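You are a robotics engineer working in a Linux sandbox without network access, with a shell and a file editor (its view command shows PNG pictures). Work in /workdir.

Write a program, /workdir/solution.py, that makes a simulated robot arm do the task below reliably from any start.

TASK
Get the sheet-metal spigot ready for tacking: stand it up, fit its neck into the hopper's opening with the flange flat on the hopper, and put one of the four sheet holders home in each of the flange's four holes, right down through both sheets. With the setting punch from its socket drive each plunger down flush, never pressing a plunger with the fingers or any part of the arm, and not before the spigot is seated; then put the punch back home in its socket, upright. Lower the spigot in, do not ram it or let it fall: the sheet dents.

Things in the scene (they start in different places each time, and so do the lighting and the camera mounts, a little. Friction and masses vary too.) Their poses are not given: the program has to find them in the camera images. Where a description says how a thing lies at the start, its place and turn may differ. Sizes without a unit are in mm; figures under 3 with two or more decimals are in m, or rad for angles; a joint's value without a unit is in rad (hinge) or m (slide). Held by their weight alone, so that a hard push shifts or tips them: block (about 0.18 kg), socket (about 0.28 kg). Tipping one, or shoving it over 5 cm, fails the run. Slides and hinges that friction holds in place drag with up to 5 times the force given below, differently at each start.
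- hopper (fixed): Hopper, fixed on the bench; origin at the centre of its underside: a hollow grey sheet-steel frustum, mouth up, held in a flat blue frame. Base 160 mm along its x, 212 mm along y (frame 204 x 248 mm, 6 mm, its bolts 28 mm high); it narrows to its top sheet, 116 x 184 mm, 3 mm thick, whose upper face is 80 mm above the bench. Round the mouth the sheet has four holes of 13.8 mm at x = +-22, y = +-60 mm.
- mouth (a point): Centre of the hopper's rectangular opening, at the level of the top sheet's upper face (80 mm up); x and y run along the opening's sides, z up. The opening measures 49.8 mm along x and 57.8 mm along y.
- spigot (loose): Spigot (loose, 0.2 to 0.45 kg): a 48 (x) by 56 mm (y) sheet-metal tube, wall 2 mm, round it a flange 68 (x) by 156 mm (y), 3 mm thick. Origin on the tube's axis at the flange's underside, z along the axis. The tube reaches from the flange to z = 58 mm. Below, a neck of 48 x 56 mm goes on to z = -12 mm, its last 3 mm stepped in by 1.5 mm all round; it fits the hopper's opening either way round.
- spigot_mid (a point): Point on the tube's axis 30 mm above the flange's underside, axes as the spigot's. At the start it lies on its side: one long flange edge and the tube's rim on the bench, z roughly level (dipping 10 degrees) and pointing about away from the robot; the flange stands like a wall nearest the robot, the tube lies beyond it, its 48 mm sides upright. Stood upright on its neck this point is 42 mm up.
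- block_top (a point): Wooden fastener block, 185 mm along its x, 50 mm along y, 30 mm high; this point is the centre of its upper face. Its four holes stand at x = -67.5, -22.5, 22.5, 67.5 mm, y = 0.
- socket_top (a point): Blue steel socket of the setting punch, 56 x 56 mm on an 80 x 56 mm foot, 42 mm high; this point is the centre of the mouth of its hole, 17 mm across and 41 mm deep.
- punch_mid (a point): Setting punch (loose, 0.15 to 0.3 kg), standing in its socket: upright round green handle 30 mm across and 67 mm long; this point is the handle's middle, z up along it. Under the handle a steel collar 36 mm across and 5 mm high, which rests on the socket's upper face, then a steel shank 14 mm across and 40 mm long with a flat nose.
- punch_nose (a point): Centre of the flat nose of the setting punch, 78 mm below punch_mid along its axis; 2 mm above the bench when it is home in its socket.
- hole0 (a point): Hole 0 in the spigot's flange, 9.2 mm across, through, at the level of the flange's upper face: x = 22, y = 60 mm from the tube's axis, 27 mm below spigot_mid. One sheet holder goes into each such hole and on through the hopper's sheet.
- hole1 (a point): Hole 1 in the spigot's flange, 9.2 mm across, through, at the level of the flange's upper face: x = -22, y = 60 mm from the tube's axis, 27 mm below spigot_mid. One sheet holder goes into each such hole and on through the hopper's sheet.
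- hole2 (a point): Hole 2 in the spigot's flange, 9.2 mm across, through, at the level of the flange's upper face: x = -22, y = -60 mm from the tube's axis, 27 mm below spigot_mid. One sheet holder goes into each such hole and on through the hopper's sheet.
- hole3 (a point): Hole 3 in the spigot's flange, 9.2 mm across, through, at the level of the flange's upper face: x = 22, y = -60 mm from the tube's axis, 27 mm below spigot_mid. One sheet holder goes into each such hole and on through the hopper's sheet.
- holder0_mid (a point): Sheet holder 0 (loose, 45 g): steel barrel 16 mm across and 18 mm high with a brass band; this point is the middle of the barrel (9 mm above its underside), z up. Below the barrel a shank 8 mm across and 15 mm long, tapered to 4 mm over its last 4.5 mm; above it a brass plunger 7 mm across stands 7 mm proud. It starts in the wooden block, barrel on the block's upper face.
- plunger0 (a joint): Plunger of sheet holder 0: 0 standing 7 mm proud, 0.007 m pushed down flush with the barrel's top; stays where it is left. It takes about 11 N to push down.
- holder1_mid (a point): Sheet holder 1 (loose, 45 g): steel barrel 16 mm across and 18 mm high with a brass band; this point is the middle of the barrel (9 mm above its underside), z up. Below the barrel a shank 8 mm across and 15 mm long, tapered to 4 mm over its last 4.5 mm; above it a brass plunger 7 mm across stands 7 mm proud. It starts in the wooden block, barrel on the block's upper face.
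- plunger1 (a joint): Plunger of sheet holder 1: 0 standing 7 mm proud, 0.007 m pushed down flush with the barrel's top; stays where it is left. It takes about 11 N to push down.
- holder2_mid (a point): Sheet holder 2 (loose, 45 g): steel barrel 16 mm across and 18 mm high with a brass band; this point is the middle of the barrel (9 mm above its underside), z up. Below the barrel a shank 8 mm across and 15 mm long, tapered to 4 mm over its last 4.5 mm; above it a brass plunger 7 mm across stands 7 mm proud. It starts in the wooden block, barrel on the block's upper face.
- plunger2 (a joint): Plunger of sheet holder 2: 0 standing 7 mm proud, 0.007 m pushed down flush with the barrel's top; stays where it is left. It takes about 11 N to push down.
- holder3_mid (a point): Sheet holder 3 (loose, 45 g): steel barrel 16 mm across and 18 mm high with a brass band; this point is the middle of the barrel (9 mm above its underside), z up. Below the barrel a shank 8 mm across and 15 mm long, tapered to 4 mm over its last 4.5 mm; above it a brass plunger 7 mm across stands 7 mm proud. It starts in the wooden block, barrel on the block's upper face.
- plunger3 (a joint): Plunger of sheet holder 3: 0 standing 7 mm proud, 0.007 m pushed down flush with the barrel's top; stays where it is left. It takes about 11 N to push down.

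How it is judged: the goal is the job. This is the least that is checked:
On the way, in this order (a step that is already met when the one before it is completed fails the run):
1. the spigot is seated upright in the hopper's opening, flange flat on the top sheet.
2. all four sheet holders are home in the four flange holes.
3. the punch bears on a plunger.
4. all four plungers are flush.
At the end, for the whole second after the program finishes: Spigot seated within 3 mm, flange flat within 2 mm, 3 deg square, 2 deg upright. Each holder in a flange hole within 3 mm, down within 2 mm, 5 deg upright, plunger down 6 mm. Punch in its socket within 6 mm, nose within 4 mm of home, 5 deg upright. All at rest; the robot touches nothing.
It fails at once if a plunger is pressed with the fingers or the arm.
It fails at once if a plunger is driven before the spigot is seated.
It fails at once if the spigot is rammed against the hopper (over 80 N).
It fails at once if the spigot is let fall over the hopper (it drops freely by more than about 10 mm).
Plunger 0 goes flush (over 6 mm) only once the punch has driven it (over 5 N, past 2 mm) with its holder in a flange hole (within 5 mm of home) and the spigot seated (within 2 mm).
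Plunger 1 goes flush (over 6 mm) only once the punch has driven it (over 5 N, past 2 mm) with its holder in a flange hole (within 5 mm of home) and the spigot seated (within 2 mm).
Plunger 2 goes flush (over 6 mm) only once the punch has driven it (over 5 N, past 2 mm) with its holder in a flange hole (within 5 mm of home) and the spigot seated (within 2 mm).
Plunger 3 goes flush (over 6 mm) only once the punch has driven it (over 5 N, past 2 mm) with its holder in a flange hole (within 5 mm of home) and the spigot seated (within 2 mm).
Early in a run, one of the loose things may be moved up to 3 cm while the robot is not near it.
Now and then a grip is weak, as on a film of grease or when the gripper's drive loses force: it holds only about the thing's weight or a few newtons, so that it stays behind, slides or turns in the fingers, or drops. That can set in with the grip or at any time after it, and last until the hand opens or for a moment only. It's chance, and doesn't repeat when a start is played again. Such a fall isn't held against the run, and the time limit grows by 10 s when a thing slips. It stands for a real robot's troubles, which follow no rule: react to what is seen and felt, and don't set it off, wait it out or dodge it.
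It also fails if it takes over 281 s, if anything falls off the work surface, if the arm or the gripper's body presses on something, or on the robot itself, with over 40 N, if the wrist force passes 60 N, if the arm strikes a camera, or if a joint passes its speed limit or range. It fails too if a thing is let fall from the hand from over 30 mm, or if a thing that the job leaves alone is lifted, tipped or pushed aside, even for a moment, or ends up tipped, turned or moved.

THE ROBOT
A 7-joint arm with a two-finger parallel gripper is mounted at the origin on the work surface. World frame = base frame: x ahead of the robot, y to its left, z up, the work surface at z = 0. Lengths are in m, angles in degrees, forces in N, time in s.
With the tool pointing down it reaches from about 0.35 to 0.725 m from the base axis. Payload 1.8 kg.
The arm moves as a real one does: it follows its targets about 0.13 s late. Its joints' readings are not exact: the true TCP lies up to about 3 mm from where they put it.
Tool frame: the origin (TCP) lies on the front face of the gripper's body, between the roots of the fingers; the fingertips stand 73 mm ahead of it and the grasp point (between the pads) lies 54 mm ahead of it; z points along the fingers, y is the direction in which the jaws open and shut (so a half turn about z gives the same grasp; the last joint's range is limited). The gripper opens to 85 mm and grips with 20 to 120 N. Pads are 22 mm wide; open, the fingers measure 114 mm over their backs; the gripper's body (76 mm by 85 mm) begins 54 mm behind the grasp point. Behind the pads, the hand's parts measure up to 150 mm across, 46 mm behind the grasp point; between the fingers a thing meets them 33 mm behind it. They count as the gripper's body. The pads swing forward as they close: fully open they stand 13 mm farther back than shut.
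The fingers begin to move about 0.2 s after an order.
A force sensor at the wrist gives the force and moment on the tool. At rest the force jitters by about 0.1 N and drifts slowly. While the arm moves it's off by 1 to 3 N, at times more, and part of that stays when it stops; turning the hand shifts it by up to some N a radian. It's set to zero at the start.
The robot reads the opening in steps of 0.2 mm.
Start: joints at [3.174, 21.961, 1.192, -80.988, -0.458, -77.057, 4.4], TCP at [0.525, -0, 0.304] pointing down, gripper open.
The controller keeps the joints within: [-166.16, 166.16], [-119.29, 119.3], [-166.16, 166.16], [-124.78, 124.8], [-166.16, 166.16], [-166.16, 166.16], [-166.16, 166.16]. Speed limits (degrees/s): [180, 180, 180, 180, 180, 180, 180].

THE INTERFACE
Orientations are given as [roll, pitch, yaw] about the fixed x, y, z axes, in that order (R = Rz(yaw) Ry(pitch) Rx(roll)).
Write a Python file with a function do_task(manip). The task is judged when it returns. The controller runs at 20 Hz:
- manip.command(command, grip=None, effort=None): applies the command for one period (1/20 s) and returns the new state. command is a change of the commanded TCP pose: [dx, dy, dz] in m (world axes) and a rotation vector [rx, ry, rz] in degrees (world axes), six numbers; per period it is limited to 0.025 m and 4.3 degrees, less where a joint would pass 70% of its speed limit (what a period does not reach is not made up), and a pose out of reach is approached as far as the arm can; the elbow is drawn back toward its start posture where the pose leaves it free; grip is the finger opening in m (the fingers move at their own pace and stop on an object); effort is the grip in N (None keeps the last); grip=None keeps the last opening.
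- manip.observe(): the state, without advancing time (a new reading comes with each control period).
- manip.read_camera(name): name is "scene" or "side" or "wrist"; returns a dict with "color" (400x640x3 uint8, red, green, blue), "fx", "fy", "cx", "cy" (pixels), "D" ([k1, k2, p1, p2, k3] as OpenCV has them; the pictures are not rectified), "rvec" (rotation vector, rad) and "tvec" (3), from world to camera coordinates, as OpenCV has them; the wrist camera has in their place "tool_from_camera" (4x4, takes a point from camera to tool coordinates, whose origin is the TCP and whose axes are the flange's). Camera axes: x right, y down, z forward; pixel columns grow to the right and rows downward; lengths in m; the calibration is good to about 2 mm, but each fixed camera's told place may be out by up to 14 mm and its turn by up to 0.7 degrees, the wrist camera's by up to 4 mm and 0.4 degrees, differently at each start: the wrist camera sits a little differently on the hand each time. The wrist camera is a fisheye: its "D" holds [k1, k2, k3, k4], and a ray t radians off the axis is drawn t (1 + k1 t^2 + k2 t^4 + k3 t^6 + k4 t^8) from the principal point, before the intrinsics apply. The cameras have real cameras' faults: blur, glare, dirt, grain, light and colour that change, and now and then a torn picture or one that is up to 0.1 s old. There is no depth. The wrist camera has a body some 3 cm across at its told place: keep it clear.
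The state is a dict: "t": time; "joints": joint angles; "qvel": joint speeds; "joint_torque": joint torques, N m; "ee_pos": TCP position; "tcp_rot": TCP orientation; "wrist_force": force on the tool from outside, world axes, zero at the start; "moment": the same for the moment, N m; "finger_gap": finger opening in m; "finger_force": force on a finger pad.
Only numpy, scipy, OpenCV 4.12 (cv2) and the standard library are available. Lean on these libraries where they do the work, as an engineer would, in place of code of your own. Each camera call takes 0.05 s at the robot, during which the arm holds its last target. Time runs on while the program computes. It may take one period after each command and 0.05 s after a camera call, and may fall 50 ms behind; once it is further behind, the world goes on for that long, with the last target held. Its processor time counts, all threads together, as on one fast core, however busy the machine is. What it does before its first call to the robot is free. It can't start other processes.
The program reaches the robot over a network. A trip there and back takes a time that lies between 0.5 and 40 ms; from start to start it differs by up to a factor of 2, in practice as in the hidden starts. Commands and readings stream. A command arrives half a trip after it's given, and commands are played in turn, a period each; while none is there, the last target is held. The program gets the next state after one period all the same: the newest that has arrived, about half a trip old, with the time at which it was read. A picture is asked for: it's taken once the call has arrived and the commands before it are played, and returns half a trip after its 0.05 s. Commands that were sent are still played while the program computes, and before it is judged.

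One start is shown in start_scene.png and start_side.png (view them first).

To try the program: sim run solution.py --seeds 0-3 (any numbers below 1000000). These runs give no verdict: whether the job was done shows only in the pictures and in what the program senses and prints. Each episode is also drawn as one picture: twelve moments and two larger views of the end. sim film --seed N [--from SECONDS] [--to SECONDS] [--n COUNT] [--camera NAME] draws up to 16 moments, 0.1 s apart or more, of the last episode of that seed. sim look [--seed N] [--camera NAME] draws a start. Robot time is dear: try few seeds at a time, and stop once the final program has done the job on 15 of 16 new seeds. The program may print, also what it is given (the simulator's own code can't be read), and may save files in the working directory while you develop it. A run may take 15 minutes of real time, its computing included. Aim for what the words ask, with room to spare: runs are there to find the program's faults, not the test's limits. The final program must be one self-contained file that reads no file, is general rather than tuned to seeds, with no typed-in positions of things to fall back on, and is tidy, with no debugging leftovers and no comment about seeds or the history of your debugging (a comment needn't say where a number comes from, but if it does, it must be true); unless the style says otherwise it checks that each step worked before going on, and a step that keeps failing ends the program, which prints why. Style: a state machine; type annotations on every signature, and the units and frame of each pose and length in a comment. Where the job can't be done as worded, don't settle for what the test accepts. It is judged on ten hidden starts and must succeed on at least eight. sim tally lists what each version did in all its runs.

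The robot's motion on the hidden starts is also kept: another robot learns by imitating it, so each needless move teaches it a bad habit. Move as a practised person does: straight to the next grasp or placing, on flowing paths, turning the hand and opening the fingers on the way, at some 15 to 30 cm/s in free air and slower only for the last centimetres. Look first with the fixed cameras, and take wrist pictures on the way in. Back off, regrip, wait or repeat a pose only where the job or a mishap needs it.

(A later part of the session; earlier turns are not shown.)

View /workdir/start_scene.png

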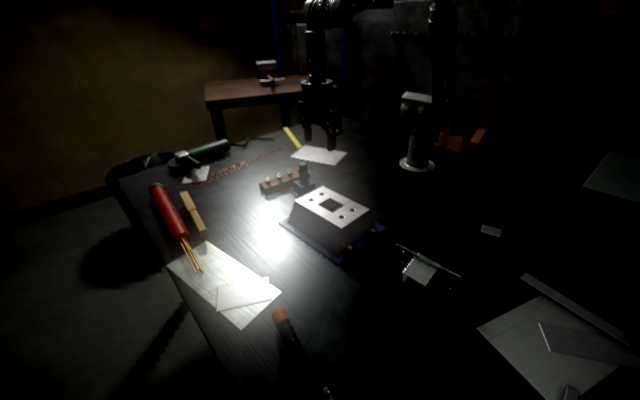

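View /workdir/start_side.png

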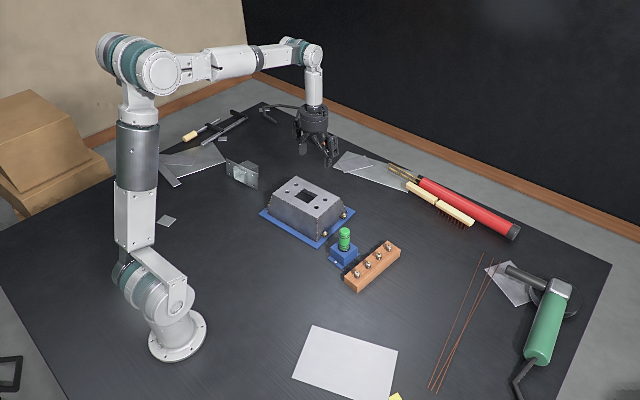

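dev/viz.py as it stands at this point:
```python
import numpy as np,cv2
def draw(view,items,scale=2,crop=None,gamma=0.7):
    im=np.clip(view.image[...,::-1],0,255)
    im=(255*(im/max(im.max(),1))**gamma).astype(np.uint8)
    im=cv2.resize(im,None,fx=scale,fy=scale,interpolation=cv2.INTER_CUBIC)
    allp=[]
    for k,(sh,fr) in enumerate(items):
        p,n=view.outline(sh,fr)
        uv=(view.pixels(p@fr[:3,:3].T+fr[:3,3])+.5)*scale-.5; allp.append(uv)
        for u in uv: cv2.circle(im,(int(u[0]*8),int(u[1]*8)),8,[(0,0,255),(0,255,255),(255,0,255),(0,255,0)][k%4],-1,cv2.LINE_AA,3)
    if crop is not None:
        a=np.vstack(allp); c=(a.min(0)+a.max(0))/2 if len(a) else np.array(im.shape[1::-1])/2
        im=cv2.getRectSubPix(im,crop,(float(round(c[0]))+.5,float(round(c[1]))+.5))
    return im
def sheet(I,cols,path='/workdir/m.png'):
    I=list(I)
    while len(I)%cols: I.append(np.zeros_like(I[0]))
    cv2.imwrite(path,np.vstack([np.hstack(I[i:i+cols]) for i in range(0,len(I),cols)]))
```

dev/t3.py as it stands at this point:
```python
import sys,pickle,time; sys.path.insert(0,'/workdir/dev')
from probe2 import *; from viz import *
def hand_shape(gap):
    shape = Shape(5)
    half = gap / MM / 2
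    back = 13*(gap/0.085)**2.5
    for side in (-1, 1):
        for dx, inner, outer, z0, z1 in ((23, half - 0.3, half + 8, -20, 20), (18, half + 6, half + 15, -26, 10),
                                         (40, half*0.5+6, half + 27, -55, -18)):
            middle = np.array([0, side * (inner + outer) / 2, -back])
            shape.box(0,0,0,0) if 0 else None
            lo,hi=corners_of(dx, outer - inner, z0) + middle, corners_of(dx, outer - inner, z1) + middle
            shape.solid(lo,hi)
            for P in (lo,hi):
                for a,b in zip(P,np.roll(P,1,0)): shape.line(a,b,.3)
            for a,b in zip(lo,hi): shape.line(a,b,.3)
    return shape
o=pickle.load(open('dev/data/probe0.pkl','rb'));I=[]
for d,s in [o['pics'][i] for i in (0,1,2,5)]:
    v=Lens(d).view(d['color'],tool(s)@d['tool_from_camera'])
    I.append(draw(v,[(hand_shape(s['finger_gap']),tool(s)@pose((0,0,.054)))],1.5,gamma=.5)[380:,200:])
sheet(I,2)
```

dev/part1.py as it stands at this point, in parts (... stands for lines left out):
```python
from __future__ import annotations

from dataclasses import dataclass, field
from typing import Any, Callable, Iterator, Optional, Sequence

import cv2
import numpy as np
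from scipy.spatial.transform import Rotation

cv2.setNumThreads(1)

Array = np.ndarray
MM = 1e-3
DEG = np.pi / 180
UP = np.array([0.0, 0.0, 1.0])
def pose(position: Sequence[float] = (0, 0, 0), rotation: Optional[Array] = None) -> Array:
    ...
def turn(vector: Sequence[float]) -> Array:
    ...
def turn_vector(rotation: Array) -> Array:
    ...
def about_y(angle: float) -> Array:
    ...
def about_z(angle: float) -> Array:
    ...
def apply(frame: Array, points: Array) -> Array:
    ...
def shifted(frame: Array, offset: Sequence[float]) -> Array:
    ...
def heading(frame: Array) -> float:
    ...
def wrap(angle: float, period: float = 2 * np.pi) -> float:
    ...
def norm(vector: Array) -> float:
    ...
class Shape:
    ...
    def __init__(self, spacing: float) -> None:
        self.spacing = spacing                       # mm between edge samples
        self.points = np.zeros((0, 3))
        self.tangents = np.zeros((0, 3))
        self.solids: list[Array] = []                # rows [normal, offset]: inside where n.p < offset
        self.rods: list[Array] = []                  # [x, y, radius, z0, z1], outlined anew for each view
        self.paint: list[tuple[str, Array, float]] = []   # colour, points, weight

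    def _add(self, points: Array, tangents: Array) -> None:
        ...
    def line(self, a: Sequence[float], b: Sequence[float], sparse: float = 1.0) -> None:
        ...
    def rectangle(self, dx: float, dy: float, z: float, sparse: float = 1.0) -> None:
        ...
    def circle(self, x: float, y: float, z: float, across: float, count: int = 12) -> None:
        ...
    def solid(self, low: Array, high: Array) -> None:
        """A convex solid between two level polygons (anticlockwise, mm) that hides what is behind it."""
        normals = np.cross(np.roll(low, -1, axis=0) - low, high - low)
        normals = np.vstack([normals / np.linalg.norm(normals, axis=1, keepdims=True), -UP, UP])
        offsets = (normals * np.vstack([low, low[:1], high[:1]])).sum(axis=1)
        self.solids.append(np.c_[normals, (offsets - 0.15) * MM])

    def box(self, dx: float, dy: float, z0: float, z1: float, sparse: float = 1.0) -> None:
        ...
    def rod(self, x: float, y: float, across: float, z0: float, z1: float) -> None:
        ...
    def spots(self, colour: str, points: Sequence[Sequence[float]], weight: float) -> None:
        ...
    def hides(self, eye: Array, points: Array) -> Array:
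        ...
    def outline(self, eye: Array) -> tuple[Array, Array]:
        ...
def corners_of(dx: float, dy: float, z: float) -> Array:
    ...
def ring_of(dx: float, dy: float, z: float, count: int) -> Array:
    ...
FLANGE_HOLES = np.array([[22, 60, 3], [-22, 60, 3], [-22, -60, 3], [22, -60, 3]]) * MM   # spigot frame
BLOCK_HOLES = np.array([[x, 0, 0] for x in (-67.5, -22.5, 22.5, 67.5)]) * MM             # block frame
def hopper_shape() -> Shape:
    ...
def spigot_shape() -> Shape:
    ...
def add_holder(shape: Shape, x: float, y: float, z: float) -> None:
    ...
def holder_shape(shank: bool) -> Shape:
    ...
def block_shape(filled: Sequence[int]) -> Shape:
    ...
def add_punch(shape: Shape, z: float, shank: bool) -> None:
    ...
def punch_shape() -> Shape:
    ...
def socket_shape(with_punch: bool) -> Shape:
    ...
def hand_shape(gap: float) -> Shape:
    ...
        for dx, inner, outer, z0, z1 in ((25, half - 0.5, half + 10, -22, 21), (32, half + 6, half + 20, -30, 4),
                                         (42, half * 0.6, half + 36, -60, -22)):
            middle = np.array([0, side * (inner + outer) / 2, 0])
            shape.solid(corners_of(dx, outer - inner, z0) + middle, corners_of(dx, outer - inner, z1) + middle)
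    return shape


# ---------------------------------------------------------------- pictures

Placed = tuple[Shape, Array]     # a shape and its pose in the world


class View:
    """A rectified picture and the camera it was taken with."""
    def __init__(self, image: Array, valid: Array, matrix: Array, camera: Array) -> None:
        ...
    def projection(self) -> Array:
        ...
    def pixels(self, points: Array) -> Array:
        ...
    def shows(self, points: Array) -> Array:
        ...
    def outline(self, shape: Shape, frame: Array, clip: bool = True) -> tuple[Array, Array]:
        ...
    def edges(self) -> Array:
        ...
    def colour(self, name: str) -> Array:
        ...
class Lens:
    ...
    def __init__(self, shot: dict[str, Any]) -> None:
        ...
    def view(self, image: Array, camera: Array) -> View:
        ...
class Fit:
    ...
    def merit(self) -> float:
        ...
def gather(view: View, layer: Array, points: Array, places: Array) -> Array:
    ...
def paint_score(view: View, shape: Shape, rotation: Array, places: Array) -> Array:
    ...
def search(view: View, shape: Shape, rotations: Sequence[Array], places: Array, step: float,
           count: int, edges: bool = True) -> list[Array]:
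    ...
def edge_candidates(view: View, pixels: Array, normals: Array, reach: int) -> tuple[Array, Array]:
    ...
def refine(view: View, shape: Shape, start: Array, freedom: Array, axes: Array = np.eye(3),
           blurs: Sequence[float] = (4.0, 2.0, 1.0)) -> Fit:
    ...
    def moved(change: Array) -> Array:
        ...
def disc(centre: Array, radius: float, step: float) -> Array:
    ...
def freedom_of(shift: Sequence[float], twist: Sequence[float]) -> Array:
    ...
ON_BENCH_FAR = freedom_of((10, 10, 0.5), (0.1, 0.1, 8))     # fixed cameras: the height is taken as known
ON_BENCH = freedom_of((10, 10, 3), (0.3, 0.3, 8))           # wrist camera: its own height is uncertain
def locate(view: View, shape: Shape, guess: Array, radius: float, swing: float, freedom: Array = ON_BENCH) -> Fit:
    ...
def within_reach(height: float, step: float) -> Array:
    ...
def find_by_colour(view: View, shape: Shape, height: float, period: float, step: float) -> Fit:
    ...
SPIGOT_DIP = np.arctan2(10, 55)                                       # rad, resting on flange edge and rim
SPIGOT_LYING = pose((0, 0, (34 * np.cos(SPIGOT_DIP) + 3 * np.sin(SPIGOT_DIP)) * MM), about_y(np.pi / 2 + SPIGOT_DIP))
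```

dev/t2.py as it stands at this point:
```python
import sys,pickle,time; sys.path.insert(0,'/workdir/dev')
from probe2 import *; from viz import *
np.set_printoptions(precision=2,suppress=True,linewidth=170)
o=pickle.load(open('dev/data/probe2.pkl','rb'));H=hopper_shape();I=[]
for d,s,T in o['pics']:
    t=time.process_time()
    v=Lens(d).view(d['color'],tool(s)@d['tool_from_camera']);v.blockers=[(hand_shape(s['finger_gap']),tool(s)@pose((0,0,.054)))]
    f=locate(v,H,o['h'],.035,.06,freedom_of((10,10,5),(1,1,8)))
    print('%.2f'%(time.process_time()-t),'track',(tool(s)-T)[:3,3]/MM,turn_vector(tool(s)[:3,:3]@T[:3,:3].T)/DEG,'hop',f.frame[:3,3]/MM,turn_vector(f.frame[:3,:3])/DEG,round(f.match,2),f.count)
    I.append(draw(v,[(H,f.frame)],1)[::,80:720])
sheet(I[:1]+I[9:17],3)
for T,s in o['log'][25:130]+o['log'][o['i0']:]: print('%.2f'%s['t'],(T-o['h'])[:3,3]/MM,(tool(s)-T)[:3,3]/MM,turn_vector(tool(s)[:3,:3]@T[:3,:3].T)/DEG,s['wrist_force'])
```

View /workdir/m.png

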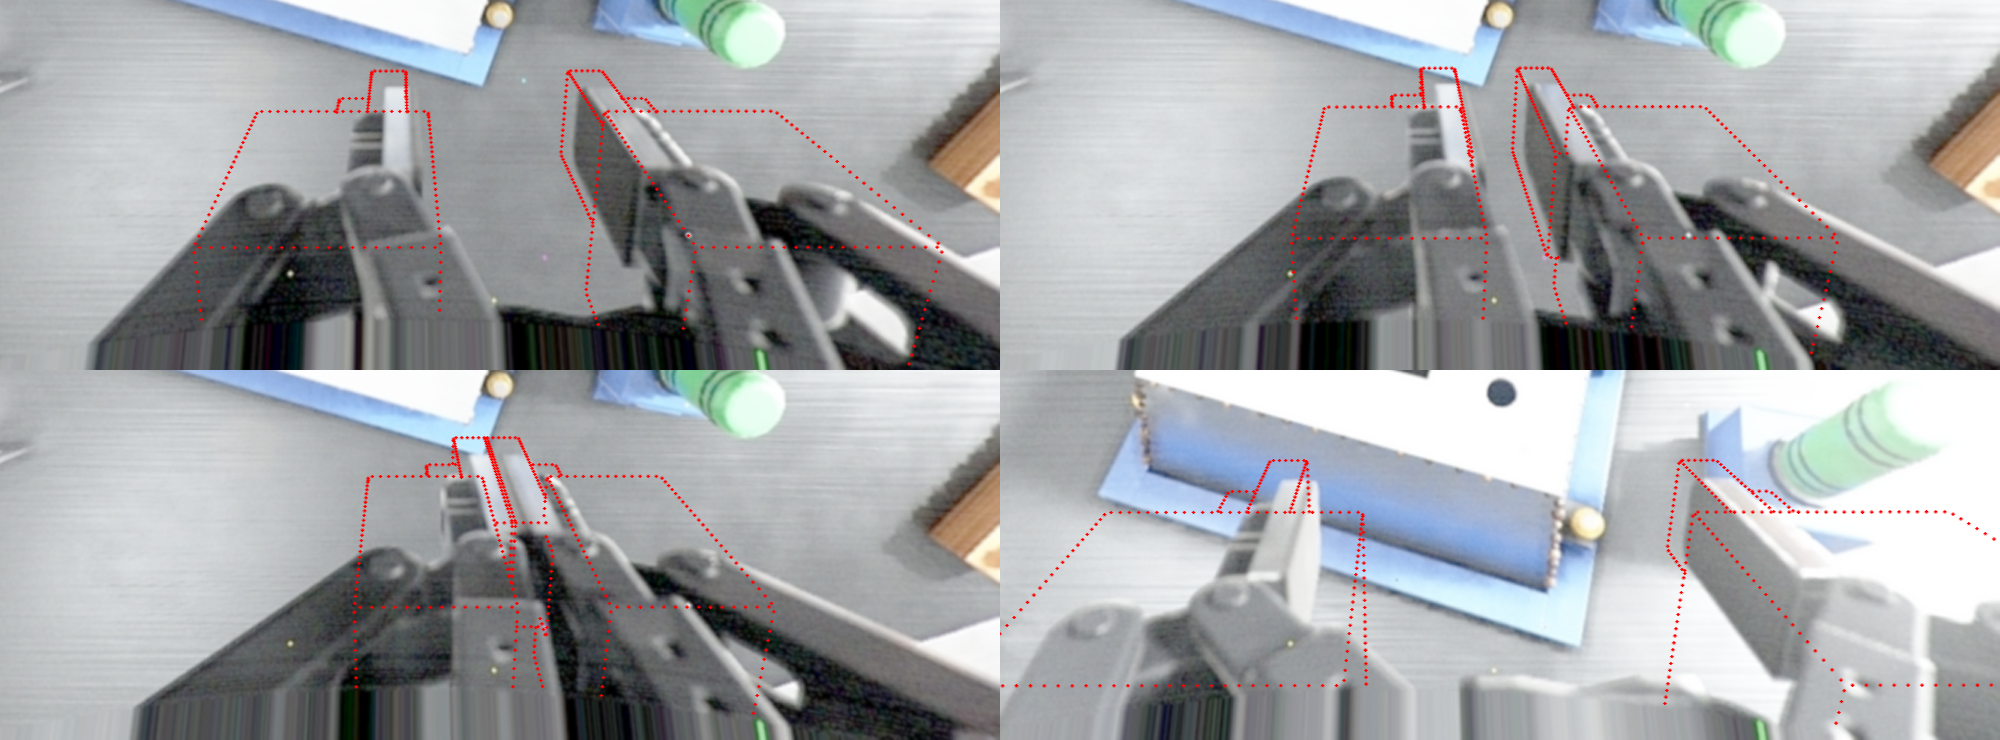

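```bash
cd /workdir; python3 - <<'E'
s=open('dev/part1.py').read()
a=s.index('def hand_shape');b=s.index('# ---------------------------------------------------------------- pictures')
s=s[:a]+'''def pad_setback(gap: float) -> float:
    """How far (m) the pads stand behind their shut position at an opening (m)."""
    return 13 * MM * (max(gap, 0.0) / 0.085) ** 2.5


def hand_shape(gap: float) -> Shape:
    """The fingers at an opening (m). Origin at the grasp point, tool axes."""
    shape = Shape(5)
    half, back = gap / MM / 2, pad_setback(gap) / MM
    # each part: two sections across the tool's z, as (width along x, inner y, outer y, z)
    parts = (((23, half - 0.3, half + 7.5, -20), (23, half - 0.3, half + 7.5, 19.5)),
             ((16, half + 6, half + 15, -20), (16, half + 6, half + 14, 4)),
             ((36, half * 0.4 + 3, half * 0.6 + 52, -50), (26, half + 1, half + 34, -19)))
    for side in (-1, 1):
        for sections in parts:
            shape.solid(*(corners_of(width, outer - inner, z - back) + (0, side * (inner + outer) / 2, 0)
                          for width, inner, outer, z in sections))
    return shape


'''+s[b:]
s=s.replace('''        self.rods: list''','''        self.hulls: list[Array] = []                 # corners of each solid
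        self.rods: list''')
s=s.replace('''        self.solids.append(np.c_[normals, (offsets - 0.15) * MM])
''','''        self.solids.append(np.c_[normals, (offsets - 0.15) * MM])
        self.hulls.append(np.vstack([low, high]) * MM)
''')
s=s.replace('''from dataclasses import dataclass, field
from typing import Any, Callable, Iterator, Optional, Sequence
''','''from collections import deque
from dataclasses import dataclass
from enum import Enum, auto
from typing import Any, Callable, Optional, Sequence
''')
open('dev/part1.py','w').write(s)
E
cat > dev/part2.py <<'E'


# ---------------------------------------------------------------- room to move in

DOWN = np.diag([1.0, -1.0, -1.0])               # the tool pointing down, its x along the world's
TCP_TO_GRASP = pose((0, 0, 54 * MM))
WIDE_OPEN = 0.085                               # m


def hand_pose(position: Sequence[float], yaw: float, pitch: float = 0.0) -> Array:
    """Pose of the grasp point (m, world); a positive pitch (rad) points the fingers back along the yaw (rad)."""
    return pose(position, about_z(yaw) @ about_y(pitch) @ DOWN)


def coordinates(hand: Array) -> Array:
    """Position (m, world) and yaw, pitch, roll (rad); the yaw is counted the way the last joint can turn."""
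    yaw, pitch, roll = Rotation.from_matrix(hand[:3, :3] @ DOWN).as_euler("ZYX")
    azimuth = np.arctan2(hand[1, 3], hand[0, 3])
    return np.r_[hand[:3, 3], azimuth + wrap(yaw - azimuth), pitch, roll]


def from_coordinates(values: Array) -> Array:
    """The inverse of coordinates()."""
    return pose(values[:3], Rotation.from_euler("ZYX", values[3:]).as_matrix() @ DOWN)


def backed(hand: Array, distance: float) -> Array:
    """The hand's pose drawn back along the fingers by a distance (m)."""
    return hand @ pose((0, 0, -distance))


def cloud_of(shape: Shape) -> Array:
    """Points (m, own frame) spread over the edges of a shape's solids."""
    points = []
    for hull in shape.hulls:
        low, high = np.split(hull, 2)
        for a, b in ((low, high), (low, np.roll(low, 1, axis=0)), (high, np.roll(high, 1, axis=0))):
            points.append(np.linspace(a, b, 2 + int(np.abs(a - b).max() / (14 * MM))).reshape(-1, 3))
    return np.vstack(points)


def hand_cloud(gap: float) -> Array:
    """Points (m, grasp frame) on the fingers at an opening (m), the gripper's body and the wrist camera."""
    body = np.vstack([ring_of(76, 85, -54, 6), ring_of(90, 90, -130, 6),
                      ring_of(34, 34, -106, 3) + (73, -21, 0), ring_of(34, 34, -140, 3) + (73, -21, 0)])
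    return np.vstack([cloud_of(hand_shape(gap)), body * MM])


class Relief:
    """Height map of the things on the bench, each grown sideways by a margin."""

    CELL = 3 * MM
    CORNER = np.array([0.0, -0.9])      # m, world
    SIZE = (600, 350)                   # cells along y and x

    def __init__(self, things: Sequence[Placed], margin: float = 6 * MM) -> None:
        self.heights = np.zeros(self.SIZE, np.float32)
        for hull in sorted((apply(frame, hull) for shape, frame in things for hull in shape.hulls),
                           key=lambda hull: hull[:, 2].max()):
            cells = np.rint((hull[:, :2] - self.CORNER) / self.CELL).astype(np.int32)
            cv2.fillConvexPoly(self.heights, cv2.convexHull(cells), float(hull[:, 2].max()))
        width = 1 + 2 * round(margin / self.CELL)
        self.heights = cv2.dilate(self.heights, cv2.getStructuringElement(cv2.MORPH_ELLIPSE, (width, width)))

    def clearance(self, cloud: Array, frame: Array) -> float:
        """Least height (m) of a cloud of points (m, own frame) at a world pose over what lies below it."""
        points = apply(frame, cloud)
        column, row = np.rint((points[:, :2] - self.CORNER) / self.CELL).astype(int).T
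        below = self.heights[np.clip(row, 0, self.SIZE[0] - 1), np.clip(column, 0, self.SIZE[1] - 1)]
        return float((points[:, 2] - below).min())


def line_path(start: Array, end: Array) -> Array:
    """Straight path between two hand poses, as rows of coordinates()."""
    return np.linspace(coordinates(start), coordinates(end), 20)


def arc_path(start: Array, end: Array, relief: Relief, cloud: Array, leave: Array = 0 * UP, enter: Array = UP) -> Array:
    """A smooth arc between two hand poses, as low as clears the relief, as rows of coordinates().

    It sets out along `leave` and comes in against `enter` (unit vectors, world; zero for no wish).
    """
    a, b = coordinates(start), coordinates(end)
    u = np.linspace(0, 1, 61)[:, None]
    first, second = 3 * u * (1 - u) ** 2, 3 * u * u * (1 - u)
    handle = 0.25 * norm(b[:3] - a[:3])
    path = a + (b - a) * u * u * (3 - 2 * u)
    path[:, :3] += handle * (first * leave + second * enter)
    checked = slice(4, -4, 2)
    room = np.array([relief.clearance(cloud, from_coordinates(row)) for row in path[checked]])
    wanted = 15 * MM * np.minimum(1, 4 * np.minimum(u, 1 - u))[checked, 0]
    raises = np.stack(np.meshgrid(*[np.arange(0, 0.4, 0.01)] * 2), axis=-1).reshape(-1, 2)
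    lifts = raises @ np.c_[first, second].T
    lack = np.maximum(wanted - room - lifts[:, checked], 0).max(axis=1)
    path[:, 2] += lifts[np.argmin(20 * lack + np.linalg.norm(raises, axis=1))]
    return path


# ---------------------------------------------------------------- the arm

class Mishap(Exception):
    """A step did not work; the state machine decides what to do about it."""


class Dropped(Mishap):
    """The fingers no longer hold anything."""


PERIOD = 0.05           # s
CRUISE = 0.28           # m/s in free air
ACCELERATION = 0.8      # m/s^2
TURN_LENGTH = 0.23      # m of path that a turn of one radian counts for


class Arm:
    """Drives the grasp point along paths and takes pictures. Poses are in the world frame, in m."""

    def __init__(self, manip: Any) -> None:
        self.manip = manip
        self.state = manip.observe()
        self.goal = hand_pose((0.525, 0, 0.25), 0)          # the robot's own start pose
        self.trail = deque([self.goal] * 6, maxlen=6)       # the goals of the last periods
        self.speed = 0.0                                    # m/s at the end of the last path
        self.grip: tuple[float, float] = (WIDE_OPEN, 40.0)  # opening (m) and effort (N) ordered
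        self.held_gap: Optional[float] = None               # m, while something is held
        self.lenses: dict[str, Lens] = {}
        self.camera_shift = np.zeros(3)                     # m, tool frame: correction of the wrist camera's place

    @property
    def hand(self) -> Array:
        """Measured pose of the grasp point."""
        rotation = Rotation.from_euler("xyz", self.state["tcp_rot"], degrees=True).as_matrix()
        return pose(self.state["ee_pos"], rotation) @ TCP_TO_GRASP

    @property
    def force(self) -> Array:
        """Force on the tool (N, world axes)."""
        return np.array(self.state["wrist_force"])

    @property
    def gap(self) -> float:
        """Finger opening (m)."""
        return float(self.state["finger_gap"])

    def tracking_error(self) -> tuple[Array, Array]:
        """Shift (m) and turn (rad) that the arm is short of where its lag alone would put it."""
        expected, hand = (self.trail[-3][:3, 3] + self.trail[-4][:3, 3]) / 2, self.hand
        return expected - hand[:3, 3], turn_vector(self.trail[-3][:3, :3] @ hand[:3, :3].T)

    def step(self, goal: Array, steer: Sequence[float] = (0, 0, 0)) -> None:
        """One period toward a goal; along the world axes marked in `steer` the joints' sticking is worked off."""
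        old, new = backed(self.goal, TCP_TO_GRASP[2, 3]), backed(goal, TCP_TO_GRASP[2, 3])
        shift, twist = new[:3, 3] - old[:3, 3], turn_vector(new[:3, :3] @ old[:3, :3].T)
        if any(steer):
            offset, skew = self.tracking_error()
            velocity = np.abs(goal[:3, 3] - self.trail[0][:3, 3]) / (6 * PERIOD)
            spin = norm(turn_vector(goal[:3, :3] @ self.trail[0][:3, :3].T)) / (6 * PERIOD)
            band = 0.15 * MM + 0.06 * velocity + 0.008 * norm(velocity) + 0.005 * spin
            shift += 0.18 * np.multiply(steer, offset - np.clip(offset, -band, band))
            band = 0.3 * DEG + 0.08 * spin + 0.05 * norm(velocity)
            twist += 0.15 * (skew - np.clip(skew, -band, band))
        self.state = self.manip.command(np.r_[shift, twist / DEG].tolist(), grip=self.grip[0], effort=self.grip[1])
        self.goal = goal
        self.trail.append(goal)
        if self.held_gap is not None and self.gap < self.held_gap - 6 * MM:
            self.held_gap = None
            raise Dropped("it slipped out of the fingers")

    def follow(self, *paths: Array, speed: float = CRUISE, end_speed: float = 0.0, steer: bool = True,
               midway: Optional[Callable[[float], None]] = None) -> None:
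        """Runs along paths (rows of coordinates()) as one movement; speeds in m/s."""
        path = np.vstack(paths)
        scale = np.array([1, 1, 1, TURN_LENGTH, TURN_LENGTH, TURN_LENGTH])
        run = np.r_[0, np.cumsum(np.linalg.norm(np.diff(path * scale, axis=0), axis=1))]
        if run[-1] < 0.05 * MM:
            return
        even = np.linspace(0, run[-1], max(5, int(run[-1] / (2 * MM))))
        path = np.column_stack([np.interp(even, run, column) for column in path.T])
        bend = np.linalg.norm(np.gradient(np.gradient(path * scale, even, axis=0), even, axis=0), axis=1)
        limit = np.minimum(speed, np.sqrt(1.5 * ACCELERATION / (bend + 1e-6))) ** 2
        limit[0], limit[-1] = min(limit[0], self.speed ** 2), min(limit[-1], end_speed ** 2)
        pace = np.sqrt((limit + 2 * ACCELERATION * np.abs(even[:, None] - even)).min(axis=1))
        times = np.r_[0, np.cumsum(2 * np.diff(even) / (pace[1:] + pace[:-1]))]
        count = int(np.ceil(times[-1] / PERIOD))
        self.speed = 0.0
        for index in range(1, count + 1):
            share = index / count
            row = np.array([np.interp(share * times[-1], times, column) for column in path.T])
            if midway:
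                midway(float(np.interp(share * times[-1], times, even)))
            self.step(from_coordinates(row), (steer and share > 0.4,) * 3)
            if norm(self.force) > 25 and share > 0.4:
                raise Mishap("the hand ran into something")
        self.speed = float(pace[-1])

    def move(self, goal: Array, speed: float = CRUISE, end_speed: float = 0.0, steer: bool = True) -> None:
        """Straight to a pose; speeds in m/s."""
        self.follow(line_path(self.goal, goal), speed=speed, end_speed=end_speed, steer=steer)

    def settle(self, tolerance: float, periods: int = 20) -> None:
        """Stays until the measured hand is within a tolerance (m) of its goal."""
        self.speed = 0.0
        for _ in range(periods):
            if norm(self.hand[:3, 3] - self.goal[:3, 3]) < tolerance:
                return
            self.step(self.goal, (1, 1, 1))

    def lower(self, touch: float, floor: float, force: float, speed: float = 0.025) -> bool:
        """Goes straight down (m/s) until a force (N) is felt; False if the hand gets to the floor instead.

        Touch and floor are heights (m) of the grasp point. Above the touch height the hand keeps its
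        place over the bench; below it, it gives way to side forces.
        """
        rest = self.force
        self.speed = 0.0
        while self.hand[2, 3] > floor and self.goal[2, 3] > floor - 12 * MM:
            free = self.hand[2, 3] > touch
            if self.hand[2, 3] > touch + 2 * MM:
                rest += 0.4 * (self.force - rest)
            felt = self.force - rest
            if felt[2] > force:
                return True
            give = np.zeros(2) if free else 0.06 * MM * (felt[:2] - np.clip(felt[:2], -1, 1))
            drop = speed * PERIOD * (1.0 if felt[2] < 2 else 0.5)
            self.step(shifted(self.goal, (*give, -drop)), (free, free, 0))
        return False

    def close(self, width: float, effort: float) -> None:
        """Grips (N) a thing of a width (m) and checks that it is there."""
        self.grip, self.speed = (0.0, effort), 0.0
        for index in range(30):
            before = self.gap
            self.step(self.goal)
            if index > 4 and abs(self.gap - before) < 0.3 * MM and (self.state["finger_force"] > 8 or index > 14):
                break
        if abs(self.gap - width) > 3 * MM:
            raise Mishap(f"the fingers closed to {self.gap / MM:.0f} mm instead of {width / MM:.0f} mm")
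        self.held_gap = self.gap

    def open(self, gap: float, wait_for: float = 0.0) -> None:
        """Opens the fingers to a gap (m) and stays until they are at least `wait_for` (m) apart."""
        self.grip, self.held_gap = (gap, self.grip[1]), None
        for _ in range(25):
            if self.gap >= wait_for:
                break
            self.speed = 0.0
            self.step(self.goal)

    def _shoot(self, name: str) -> dict[str, Any]:
        shot = self.manip.read_camera(name)
        self.state = self.manip.observe()
        self.trail.extend([self.goal] * 2)
        if name not in self.lenses:
            self.lenses[name] = Lens(shot)
        return shot

    def fixed_view(self, name: str) -> View:
        """A picture from one of the fixed cameras."""
        shot = self._shoot(name)
        return self.lenses[name].view(shot["color"], np.linalg.inv(pose(shot["tvec"], turn(shot["rvec"]))))

    def wrist_view(self) -> View:
        """A picture from the wrist camera; its first blocker is the hand itself."""
        shot = self._shoot("wrist")
        mount = shifted(np.array(shot["tool_from_camera"]), self.camera_shift)
        view = self.lenses["wrist"].view(shot["color"], backed(self.hand, TCP_TO_GRASP[2, 3]) @ mount)
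        view.blockers.append((hand_shape(self.gap), self.hand))
        return view
E
cat > dev/part3.py <<'E'


# ---------------------------------------------------------------- the job

HOPPER, SPIGOT, PUNCH = hopper_shape(), spigot_shape(), punch_shape()
HOLDER, HOLDER_AT_HOME = holder_shape(True), holder_shape(False)
SOCKET, SOCKET_WITH_PUNCH = socket_shape(False), socket_shape(True)
MOUTH_Z, BLOCK_Z, SOCKET_Z = 0.080, 0.030, 0.042
IN_HAND = freedom_of((4, 3, 4), (0.5, 5, 0.5))
LOOKING = 0.06


def at_height(frame: Array, z: float) -> Array:
    return pose((frame[0, 3], frame[1, 3], z), about_z(heading(frame)))


def show(name: str, fit: Fit, ref: Optional[Array] = None) -> None:
    f = fit.frame if ref is None else np.linalg.inv(ref) @ fit.frame
    print(name, (f[:3, 3] / MM).round(1), (turn_vector(f[:3, :3]) / DEG).round(1), round(fit.match, 2), fit.count)


class Job:
    def __init__(self, manip: Any) -> None:
        self.arm = Arm(manip)

    def relief(self, skip: str = "") -> Relief:
        things = {"hopper": (HOPPER, self.hopper), "spigot": (SPIGOT, self.spigot),
                  "block": (block_shape(self.filled), self.block),
                  "socket": (SOCKET if skip == "punch" else SOCKET_WITH_PUNCH, self.socket)}
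        placed = [(HOLDER_AT_HOME, self.spigot @ pose(FLANGE_HOLES[i])) for i in self.done]
        return Relief([v for k, v in things.items() if k != skip] + placed)

    def cloud(self, shape: Optional[Shape] = None, held: Optional[Array] = None) -> Array:
        points = hand_cloud(self.arm.gap if shape else self.arm.grip[0])
        return points if shape is None else np.vstack([points, apply(held, cloud_of(shape))])

    def in_hand(self, view: View, shape: Shape, held: Array, name: str) -> Fit:
        hand = self.arm.hand
        fit = refine(view, shape, hand @ held, IN_HAND, hand[:3, :3], (6, 4, 2, 1) if shape is SPIGOT else (3, 2, 1))
        show(name + " in hand", fit, hand @ held)
        return fit

    def run(self) -> None:
        arm = self.arm
        self.filled, self.done = [0, 1, 2, 3], []
        v = arm.fixed_view("side")
        h = find_by_colour(v, HOPPER, MOUTH_Z, np.pi, 14 * MM).frame
        b = find_by_colour(v, block_shape(self.filled), BLOCK_Z, np.pi, 12 * MM).frame
        k = find_by_colour(v, SOCKET_WITH_PUNCH, SOCKET_Z, np.pi / 2, 10 * MM).frame
        pl = within_reach(SPIGOT_LYING[2, 3], .006)
        for f, r in ((h, .17), (b, .11), (k, .1)):
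            pl = pl[np.linalg.norm(pl[:, :2] - f[:2, 3], axis=1) > r]
        st = search(v, SPIGOT, [about_z(y) @ SPIGOT_LYING[:3, :3] for y in np.arange(-60, 71, 8) * DEG], pl, .006, 4)
        s = max((refine(v, SPIGOT, x, ON_BENCH_FAR, blurs=(1.5, 1)) for x in st), key=lambda f: f.merit).frame
        fit = locate(arm.wrist_view(), HOPPER, h, 35 * MM, 3 * DEG); show("hopper0", fit); print(h[:3, 3])
        d = (fit.frame - h)[:3, 3] * (1, 1, 0) if fit.match > 0.55 else np.zeros(3)
        self.hopper, self.block, self.socket, self.spigot = (shifted(f, d) for f in (h, b, k, s))

        # stand
        def grasp() -> Array:
            return hand_pose(apply(self.spigot, np.array([-7, 0, 32]) * MM), heading(self.spigot), 30 * DEG)
        g = grasp()
        arm.follow(arc_path(arm.goal, backed(g, 0.11), self.relief(), self.cloud(), enter=-g[:3, 2]), line_path(backed(g, .11), backed(g, .09)), end_speed=LOOKING)
        fit = locate(arm.wrist_view(), SPIGOT, self.spigot, 45 * MM, 12 * DEG); show("spigot", fit, self.spigot)
        self.spigot = pose((*fit.frame[:2, 3], SPIGOT_LYING[2, 3]), about_z(heading(fit.frame)) @ SPIGOT_LYING[:3, :3])
        g = grasp()
        print("clear", self.relief("spigot").clearance(self.cloud(), g))
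        arm.follow(arc_path(arm.goal, backed(g, 0.04), Relief([]), self.cloud(), -g[:3, 2] * -1, -g[:3, 2]), line_path(backed(g, .04), g))
        arm.close(56 * MM, 80)
        held = np.linalg.inv(arm.hand) @ self.spigot
        self.in_hand(arm.wrist_view(), SPIGOT, held, "spigot")
        place = apply(self.spigot, np.array([0, 0, 32]) * MM)
        yaw = np.arctan2(place[1], place[0]) - 55 * DEG
        stand = pose((place[0], place[1], 12 * MM), about_z(yaw))
        while np.max(np.abs(apply(np.linalg.inv(self.hopper), stand[:3, 3]))[:2] - (.102, .124)) < 0.095:
            stand = shifted(stand, (-.003, .01, 0))
        down = stand @ np.linalg.inv(held)
        arm.follow(arc_path(arm.goal, shifted(down, 14 * MM * UP), self.relief("spigot"), self.cloud(SPIGOT, held), UP), end_speed=0.03)
        self.in_hand(arm.wrist_view(), SPIGOT, held, "spigot")
        print("joints", arm.state["joints"].round(), (arm.hand - arm.goal)[:3, 3].round(4))
        ok = arm.lower(down[2, 3] + 4 * MM, down[2, 3] - 10 * MM, 4)
        self.spigot = arm.hand @ held; print("stood", ok, self.spigot[:3, 3])
        self.spigot = at_height(self.spigot, 12 * MM)
        arm.open(WIDE_OPEN, 0.066)
        g = hand_pose(self.spigot[:3, 3] + 36 * MM * UP, heading(self.spigot))
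        path = line_path(arm.goal, g)
        path[:, :3] += np.outer(np.sin(np.linspace(0, np.pi, len(path))), -from_coordinates(path[10])[:3, 2] * 14 * MM)
        arm.follow(path)
        arm.settle(2 * MM)
        fit = locate(arm.wrist_view(), SPIGOT, self.spigot, 10 * MM, 3 * DEG); show("upright", fit, self.spigot)
        self.spigot = at_height(fit.frame, 12 * MM)
        arm.close(56 * MM, 80)
        held = np.linalg.inv(arm.hand) @ self.spigot
        fit = self.in_hand(arm.wrist_view(), SPIGOT, held, "spigot")
        seen = np.linalg.inv(arm.hand) @ fit.frame
        arm.camera_shift[1] -= apply(seen, 30 * MM * UP)[1]
        print("camera", arm.camera_shift)
        held = pose((seen[0, 3], 0, held[2, 3]), DOWN)

        # seat
        def over(z: float) -> Array:
            return shifted(self.hopper, z * UP) @ np.linalg.inv(held)
        arm.follow(arc_path(arm.goal, over(0.06), self.relief("spigot"), self.cloud(SPIGOT, held), UP), line_path(over(.06), over(.045)), end_speed=LOOKING)
        for z in (0.02, None):
            view = arm.wrist_view()
            self.in_hand(view, SPIGOT, held, "spigot")
            view.blockers.append((SPIGOT, arm.hand @ held))
            fit = locate(view, HOPPER, self.hopper, (25 if z else 6) * MM, 3 * DEG); show("hopper", fit, self.hopper)
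            self.hopper = at_height(fit.frame, MOUTH_Z)
            if z:
                arm.move(over(z)); arm.settle(1 * MM)
        arm.move(over(0.018), 0.05, 0.02)
        z = over(0)[2, 3]
        ok = arm.lower(z + 13 * MM, z - 8 * MM, 7, 0.02)
        print("seat", ok, (arm.hand - over(0))[:3, 3] / MM, arm.state["t"])
        self.spigot = at_height(arm.hand @ held, MOUTH_Z)
        arm.open(0.078, 0.064)
        view = arm.wrist_view()
        show("seated", refine(view, SPIGOT, self.spigot, ON_BENCH), self.spigot)
        lift = 0.03
        for index, hole in enumerate((2, 3, 1, 0)):
            slot = (0, 1, 2, 3)[index]
            yaw = heading(self.hopper) - np.pi / 2
            def grasp() -> Array:
                return hand_pose(apply(self.block, BLOCK_HOLES[slot]) + 23 * MM * UP, yaw)
            up = shifted(arm.goal, lift * UP)
            g = grasp()
            def narrow(run: float) -> None:
                if run > 0.07:
                    arm.open(32 * MM)
            arm.follow(line_path(arm.goal, up), arc_path(up, backed(g, 0.075), self.relief(), self.cloud(), UP), line_path(backed(g, .075), backed(g, .055)), end_speed=LOOKING, midway=narrow)
            view = arm.wrist_view()
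            fit = locate(view, block_shape(self.filled), self.block, (45 if index == 0 else 8) * MM, (12 if index == 0 else 3) * DEG); show("block", fit, self.block)
            self.block = at_height(fit.frame, BLOCK_Z)
            show("holder", refine(view, HOLDER_AT_HOME, fit.frame @ pose(BLOCK_HOLES[slot]), freedom_of((1, 1, .5), (.1, .1, .1)), blurs=(2, 1)), fit.frame @ pose(BLOCK_HOLES[slot]))
            g = grasp()
            print("clear", self.relief("block").clearance(self.cloud(), g))
            arm.follow(arc_path(arm.goal, backed(g, 0.025), Relief([]), self.cloud(), -UP), line_path(backed(g, .025), g), speed=0.12)
            arm.settle(1.2 * MM)
            arm.close(16 * MM, 40)
            self.filled.remove(slot)
            seen = np.linalg.inv(arm.hand) @ self.block @ pose(BLOCK_HOLES[slot]); print("grasp", seen[:3, 3] / MM)
            held = pose((seen[0, 3], 0, seen[2, 3]), DOWN)
            def over(z: float) -> Array:
                return pose(apply(self.spigot, FLANGE_HOLES[hole]) + z * UP, about_z(yaw)) @ np.linalg.inv(held)
            up = shifted(arm.goal, 0.018 * UP)
            arm.follow(line_path(arm.goal, up), arc_path(up, over(0.06), self.relief(), self.cloud(HOLDER, held), UP), line_path(over(.06), over(.035)), end_speed=0.04)
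            view = arm.wrist_view()
            self.in_hand(view, HOLDER, held, "holder")
            fit = locate(view, SPIGOT, self.spigot, 8 * MM, 2 * DEG); show("spigot", fit, self.spigot)
            self.spigot = at_height(fit.frame, MOUTH_Z)
            arm.move(over(0.021), 0.06, 0.03)
            z = over(0)[2, 3]
            ok = arm.lower(z + 14 * MM, z - 4 * MM, 6, 0.03)
            print("holder", ok, (arm.hand - over(0))[:3, 3] / MM, arm.state["t"])
            arm.open(30 * MM, 22 * MM)
            home = self.spigot @ pose(FLANGE_HOLES[hole])
            show("home", refine(arm.wrist_view(), HOLDER_AT_HOME, home, freedom_of((2, 2, 3), (.5, .5, .1)), blurs=(3, 2, 1)), home)
            self.done.append(hole)
            lift = 0.025
        # punch
        def grasp() -> Array:
            return hand_pose(self.socket[:3, 3] + 48 * MM * UP, yaw)
        up = shifted(arm.goal, lift * UP); g = grasp()
        def wide(run: float) -> None:
            if run > 0.06:
                arm.open(55 * MM)
        arm.follow(line_path(arm.goal, up), arc_path(up, backed(g, 0.085), self.relief(), self.cloud(), UP), line_path(backed(g, .085), backed(g, .07)), end_speed=LOOKING, midway=wide)
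        view = arm.wrist_view()
        fit = locate(view, SOCKET_WITH_PUNCH, self.socket, 45 * MM, 12 * DEG); show("socket", fit, self.socket)
        self.socket = at_height(fit.frame, SOCKET_Z)
        g = grasp()
        arm.follow(arc_path(arm.goal, backed(g, 0.045), Relief([]), self.cloud(), -UP), line_path(backed(g, .045), g), speed=0.15)
        arm.settle(1 * MM)
        arm.close(30 * MM, 120)
        seen = np.linalg.inv(arm.hand) @ shifted(self.socket, -40 * MM * UP); print("grasp", seen[:3, 3] / MM)
        held = pose((seen[0, 3], 0, seen[2, 3]), DOWN)
        lift = 0.045
        for hole in (3, 2, 1, 0):
            def over(z: float) -> Array:
                return pose(apply(self.spigot, FLANGE_HOLES[hole]) + (18 * MM + z) * UP, about_z(yaw)) @ np.linalg.inv(held)
            up = shifted(arm.goal, lift * UP)
            arm.follow(line_path(arm.goal, up), arc_path(up, over(0.022), self.relief("punch"), self.cloud(PUNCH, held), UP), line_path(over(.022), over(.014)), end_speed=0.02)
            self.in_hand(arm.wrist_view(), PUNCH, held, "punch")
            rest = arm.force; z0 = over(0)[2, 3]
            for i in range(90):
                felt = arm.force - rest
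                zz = arm.hand[2, 3] - z0
                if felt[2] > 50 or zz < -4 * MM or (zz < 2 * MM and felt[2] > 35):
                    break
                give = 0.05 * MM * (felt[:2] - np.clip(felt[:2], -1.5, 1.5))
                free = felt[2] < 2
                arm.step(shifted(arm.goal, (*give, -0.015 * PERIOD)), (free, free, 0))
            print("pressed", zz / MM, felt, arm.state["t"])
            lift = arm.hand[2, 3] - arm.goal[2, 3] + 0.006
        def over(z: float) -> Array:
            return pose(self.socket[:3, 3] + z * UP, about_z(yaw)) @ np.linalg.inv(held)
        up = shifted(arm.goal, lift * UP)
        arm.follow(line_path(arm.goal, up), arc_path(up, over(0.045), self.relief("punch"), self.cloud(PUNCH, held), UP), line_path(over(.045), over(.025)), end_speed=0.02)
        view = arm.wrist_view()
        self.in_hand(view, PUNCH, held, "punch")
        view.blockers.append((PUNCH, arm.hand @ held))
        fit = locate(view, SOCKET, self.socket, 6 * MM, 3 * DEG); show("socket", fit, self.socket)
        self.socket = at_height(fit.frame, SOCKET_Z)
        arm.move(over(0.006), 0.06, 0.02)
        z = over(0)[2, 3]
        ok = arm.lower(z + 1 * MM, z - 45 * MM, 5, 0.03)
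        print("punch", ok, (arm.hand - over(-.04))[:3, 3] / MM, arm.state["t"])
        arm.open(50 * MM, 38 * MM)
        arm.move(shifted(arm.goal, 0.06 * UP))


def do_task(manip: Any) -> None:
    Job(manip).run()
E
cat > dev/rec.py <<'E'

# ======== development recorder
import pickle as _pk, hashlib as _hl, traceback as _tb, time as _tm
np.set_printoptions(suppress=True, precision=2, linewidth=160)
_REC={'log':[],'shots':[],'fits':[]}
class _Proxy:
    def __init__(s,m): s.m=m
    def observe(s): return s.m.observe()
    def command(s,c,grip=None,effort=None):
        st=s.m.command(c,grip=grip,effort=effort); _REC['log'].append((c,grip,st)); return st
    def read_camera(s,n):
        t=s.m.observe(); d=s.m.read_camera(n); _REC['shots'].append((n,d,t,s.m.observe())); return d
_refine,_locate,_depth=refine,locate,[0]
def _sh(s): return dict(s.__dict__)
def _note(view,shape,start,fit): _REC['fits'].append((len(_REC['shots'])-1,view.camera,[(_sh(a),b) for a,b in view.blockers],_sh(shape),start,fit.frame,fit.match))
def refine(view,shape,start,*a,**k):
    f=_refine(view,shape,start,*a,**k)
    if not _depth[0]: _note(view,shape,start,f)
    return f
def locate(view,shape,start,*a,**k):
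    _depth[0]+=1; f=_locate(view,shape,start,*a,**k); _depth[0]-=1
    _note(view,shape,start,f); return f
_step=Arm.step; _REC['goals']=[]
def _st(self,goal,*a,**k):
    _REC['goals'].append(goal); _step(self,goal,*a,**k)
Arm.step=_st
_do=do_task
def do_task(m):
    try: _do(_Proxy(m))
    except Exception: print(_tb.format_exc())
    name='r%d'%(_tm.time_ns()%10**9) if 0 else 'r'+_hl.md5(_REC['shots'][0][1]['color'].tobytes()).hexdigest()[:6]
    print('REC',name); _pk.dump(_REC,open(f'/workdir/dev/data/{name}.pkl','wb'))
E
cat > dev/go.sh <<'E'
#!/bin/bash
# usage: go.sh seeds [extra file]
cd /workdir; cat dev/part1.py dev/part2.py dev/part3.py > dev/lib.py; cat dev/lib.py $2 dev/rec.py > dev/trial.py
sim run dev/trial.py --seeds $1 > dev/out.txt; cat dev/out.txt >> dev/all.txt
python3 - <<'P'
import re,os
t=open('/workdir/dev/out.txt').read()
for blk in re.split(r'(?m)^(?=seed \d+:)',t):
    a=re.match(r'seed (\d+):',blk);b=re.search(r'REC (\w+)',blk)
    if a and b and os.path.exists(f'/workdir/dev/data/{b[1]}.pkl'): os.rename(f'/workdir/dev/data/{b[1]}.pkl',f'/workdir/dev/data/run_{a[1]}.pkl')
print(t)
P
E
chmod +x dev/go.sh
cat > dev/show.py <<'E'
import sys,pickle; sys.path.insert(0,'/workdir/dev')
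from lib import *; from viz import *
def mk(d):
    s=Shape(1); s.__dict__.update(d); return s
def tool(s): return pose(s['ee_pos'],Rotation.from_euler('xyz',s['tcp_rot'],degrees=True).as_matrix())
def load(seed): return pickle.load(open(f'/workdir/dev/data/run_{seed}.pkl','rb'))
def view_of(o,i,cam=None):
    n,d,s0,s=o['shots'][i]
    if cam is None: cam=tool(s)@d['tool_from_camera'] if n=='wrist' else np.linalg.inv(pose(d['tvec'],turn(d['rvec'])))
    return Lens(d).view(d['color'],cam)
if __name__=='__main__':
    o=load(sys.argv[1]); t0=float(sys.argv[2]) if len(sys.argv)>2 else 0; t1=float(sys.argv[3]) if len(sys.argv)>3 else 999
    I=[]
    for i,(n,d,s0,s) in enumerate(o['shots']):
        if not t0<=s['t']<=t1 or (n!='wrist' and t0==0): continue
        F=[f for f in o['fits'] if f[0]==i]
        v=view_of(o,i,F[0][1] if F else None)
        if F: v.blockers=[(mk(a),b) for a,b in F[0][2]]
        im=draw(v,[(mk(f[3]),f[5]) for f in F],1,gamma=.8)
        im=im[30:470,120:720].copy() if n=='wrist' else cv2.resize(im,(600,440))
        cv2.putText(im,'%d t%.1f '%(i,s['t'])+' '.join('%.2f'%f[6] for f in F[:6]),(5,20),0,.6,(0,255,0),2);I.append(im)
    cols=4 if len(I)>9 else 3
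    sheet(I,cols)
E
dev/go.sh 8
```

```text
seed 8: ran (64.11 s, 1.22 s of it while the program computed)
  peaks (forces smoothed over 0.04 s; joint_speed as a share of its limit): {'wrist_N': 30.88, 'joint_speed': 0.53}
  printed:
    hopper0 [557.8  20.9  79.1] [-0.   0.1  9.9] 0.94 203
    [0.55 0.   0.08]
    spigot [ 4.7  5.7 11.7] [-0.3  0.4 -0. ] 0.6 260
    clear 0.023771823481697846
    spigot in hand [ 0.3 -0.9  3.9] [ 0.1  0.2 -0.2] 0.59 132
    spigot in hand [-0.5 -1.   4.2] [-0.1 -0.1 -0.2] 0.66 132
    joints [ 101.   85.  -62. -105.  -12.  -18.  113.] [-0.    0.01 -0.01]
    stood True [0.49 0.29 0.01]
    upright [-0.6  1.1 -0.6] [-0.1  0.3  0.1] 0.62 216
    spigot in hand [ 2.6  3.5 -0.9] [ 0.   0.1 -0.4] 0.72 201
    camera [0. 0. 0.]
    spigot in hand [ 0.1  0.2 -0.4] [ 0.2  0.6 -0.2] 0.59 201
    hopper [ 0.5  9.1 -2. ] [0.1 0.4 0. ] 0.69 94
    spigot in hand [ 0.   0.2 -0.8] [ 0.2  0.4 -0.3] 0.55 201
    hopper [-0.6  0.5 -1.4] [-0.   0.1  0.1] 0.75 62
    seat True [ 0.54  0.59 11.8 ] 13.2583
    seated [ 0.9 -1.5  3.2] [-0.1  0.  -0.9] 0.29 216
    block [ 0.4 -2.7 -7.1] [ 0.1  0.1 -0.1] 0.57 321
    holder [ 0.3 -0.2 -0.1] [0. 0. 0.] 0.44 57
    clear 0.03463050108584484
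    grasp [ 1.09  0.76 21.87]
    holder in hand [-0.6 -0.3 -1. ] [-0.   2.5  0. ] 0.38 26
    spigot [ 1.2 -0.5 -3.8] [ 0.1 -0.  -0.1] 0.63 75
    holder True [ 0.31  0.72 11.37] 20.5833
    home [-1.4  1.3  1.1] [ 0.1 -0.2  0. ] 0.33 57
    block [  0.3   1.4 -11.9] [0.2 0.1 0.2] 0.61 266
    holder [ 0.3 -0.3 -0.1] [0. 0. 0.] 0.45 57
    clear 0.03463050108584484
    grasp [-0.13  0.11 23.22]
    holder in hand [-0.4 -0.2 -2.8] [ 0.   2.3 -0. ] 0.45 26
    spigot [-1.2  0.5 -4.6] [ 0.1 -0.   1.3] 0.66 72
    holder True [ 0.11  0.79 11.81] 27.15
    home [-1.3  0.3  1.3] [0.  0.1 0. ] 0.29 57
    block [ 4.7 -1.3 -1. ] [-0.1  0.  -0.3] 0.4 202
    holder [ 0.   0.2 -0.1] [-0.  0.  0.] 0.37 56
    clear 0.03463050108584484
    grasp [ 0.97 -0.02 23.37]
    holder in hand [-3.6  0.5  0.6] [ 0.   1.3 -0. ] 0.45 23
    spigot [-1.7 -6.3 -0.8] [-0.  -0.  -1.9] 0.31 138
    holder True [ 1.43 -3.66  0.16] 34.7083
    home [-0.9  0.3  0.1] [ 0. -0. -0.] 0.28 56
    block [-3.1  5.4 -4.2] [-0.2  0.1  1.5] 0.55 165
    holder [ 0.6  0.3 -0.1] [0. 0. 0.] 0.47 57
    clear 0.03463050108584484
    grasp [-3.71 -2.21 22.76]
    holder in hand [ 0.   0.6 -0.2] [ 0.   0.9 -0. ] 0.45 19
    spigot [ 0.9 -1.5 -7.9] [ 0.3  0.3 -0. ] 0.6 185
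    holder True [-0.42  0.07  0.06] 42.6667
    home [-1.  -1.5 -1.4] [0.  0.2 0. ] 0.4 57
    socket [ 0.1  2.5 -8.5] [0.1 0.2 2.8] 0.56 175
    grasp [ 1.01  0.02 88.27]
    punch in hand [ 2.6 -0.2 -0.2] [ 0.  -0.1  0. ] 0.53 73
    pressed -12.07469399621211 [-1.58 -1.31 -0.05] 50.1833
    punch in hand [-2.6 -2.   1.9] [ 0.   2.1 -0. ] 0.43 50
    pressed -4.743905107455398 [ 0.49 -0.2   1.13] 52.6917
    punch in hand [-2.5 -3.2 -4.9] [-0.1  0.2  0. ] 0.46 53
    pressed -9.081128164852487 [ 2.75 -4.    0.94] 56.1083
    punch in hand [-1.9 -2.4  0.6] [-0.1  1.4  0. ] 0.43 51
    pressed -4.375303263690205 [ 6.1  -4.01 13.54] 59.175
    punch in hand [-1.4 -2.4  0.2] [-0.1  0.6  0. ] 0.42 49
    socket [-3.5 -2.8 -1.9] [ 0.   0.  -1.3] 0.55 89
    punch True [-0.54 -0.9  40.01] 61.9417
    REC r8f7ebd
seed 8 drawn, picture: /workdir/pics/film_23_8.png
1 run
```

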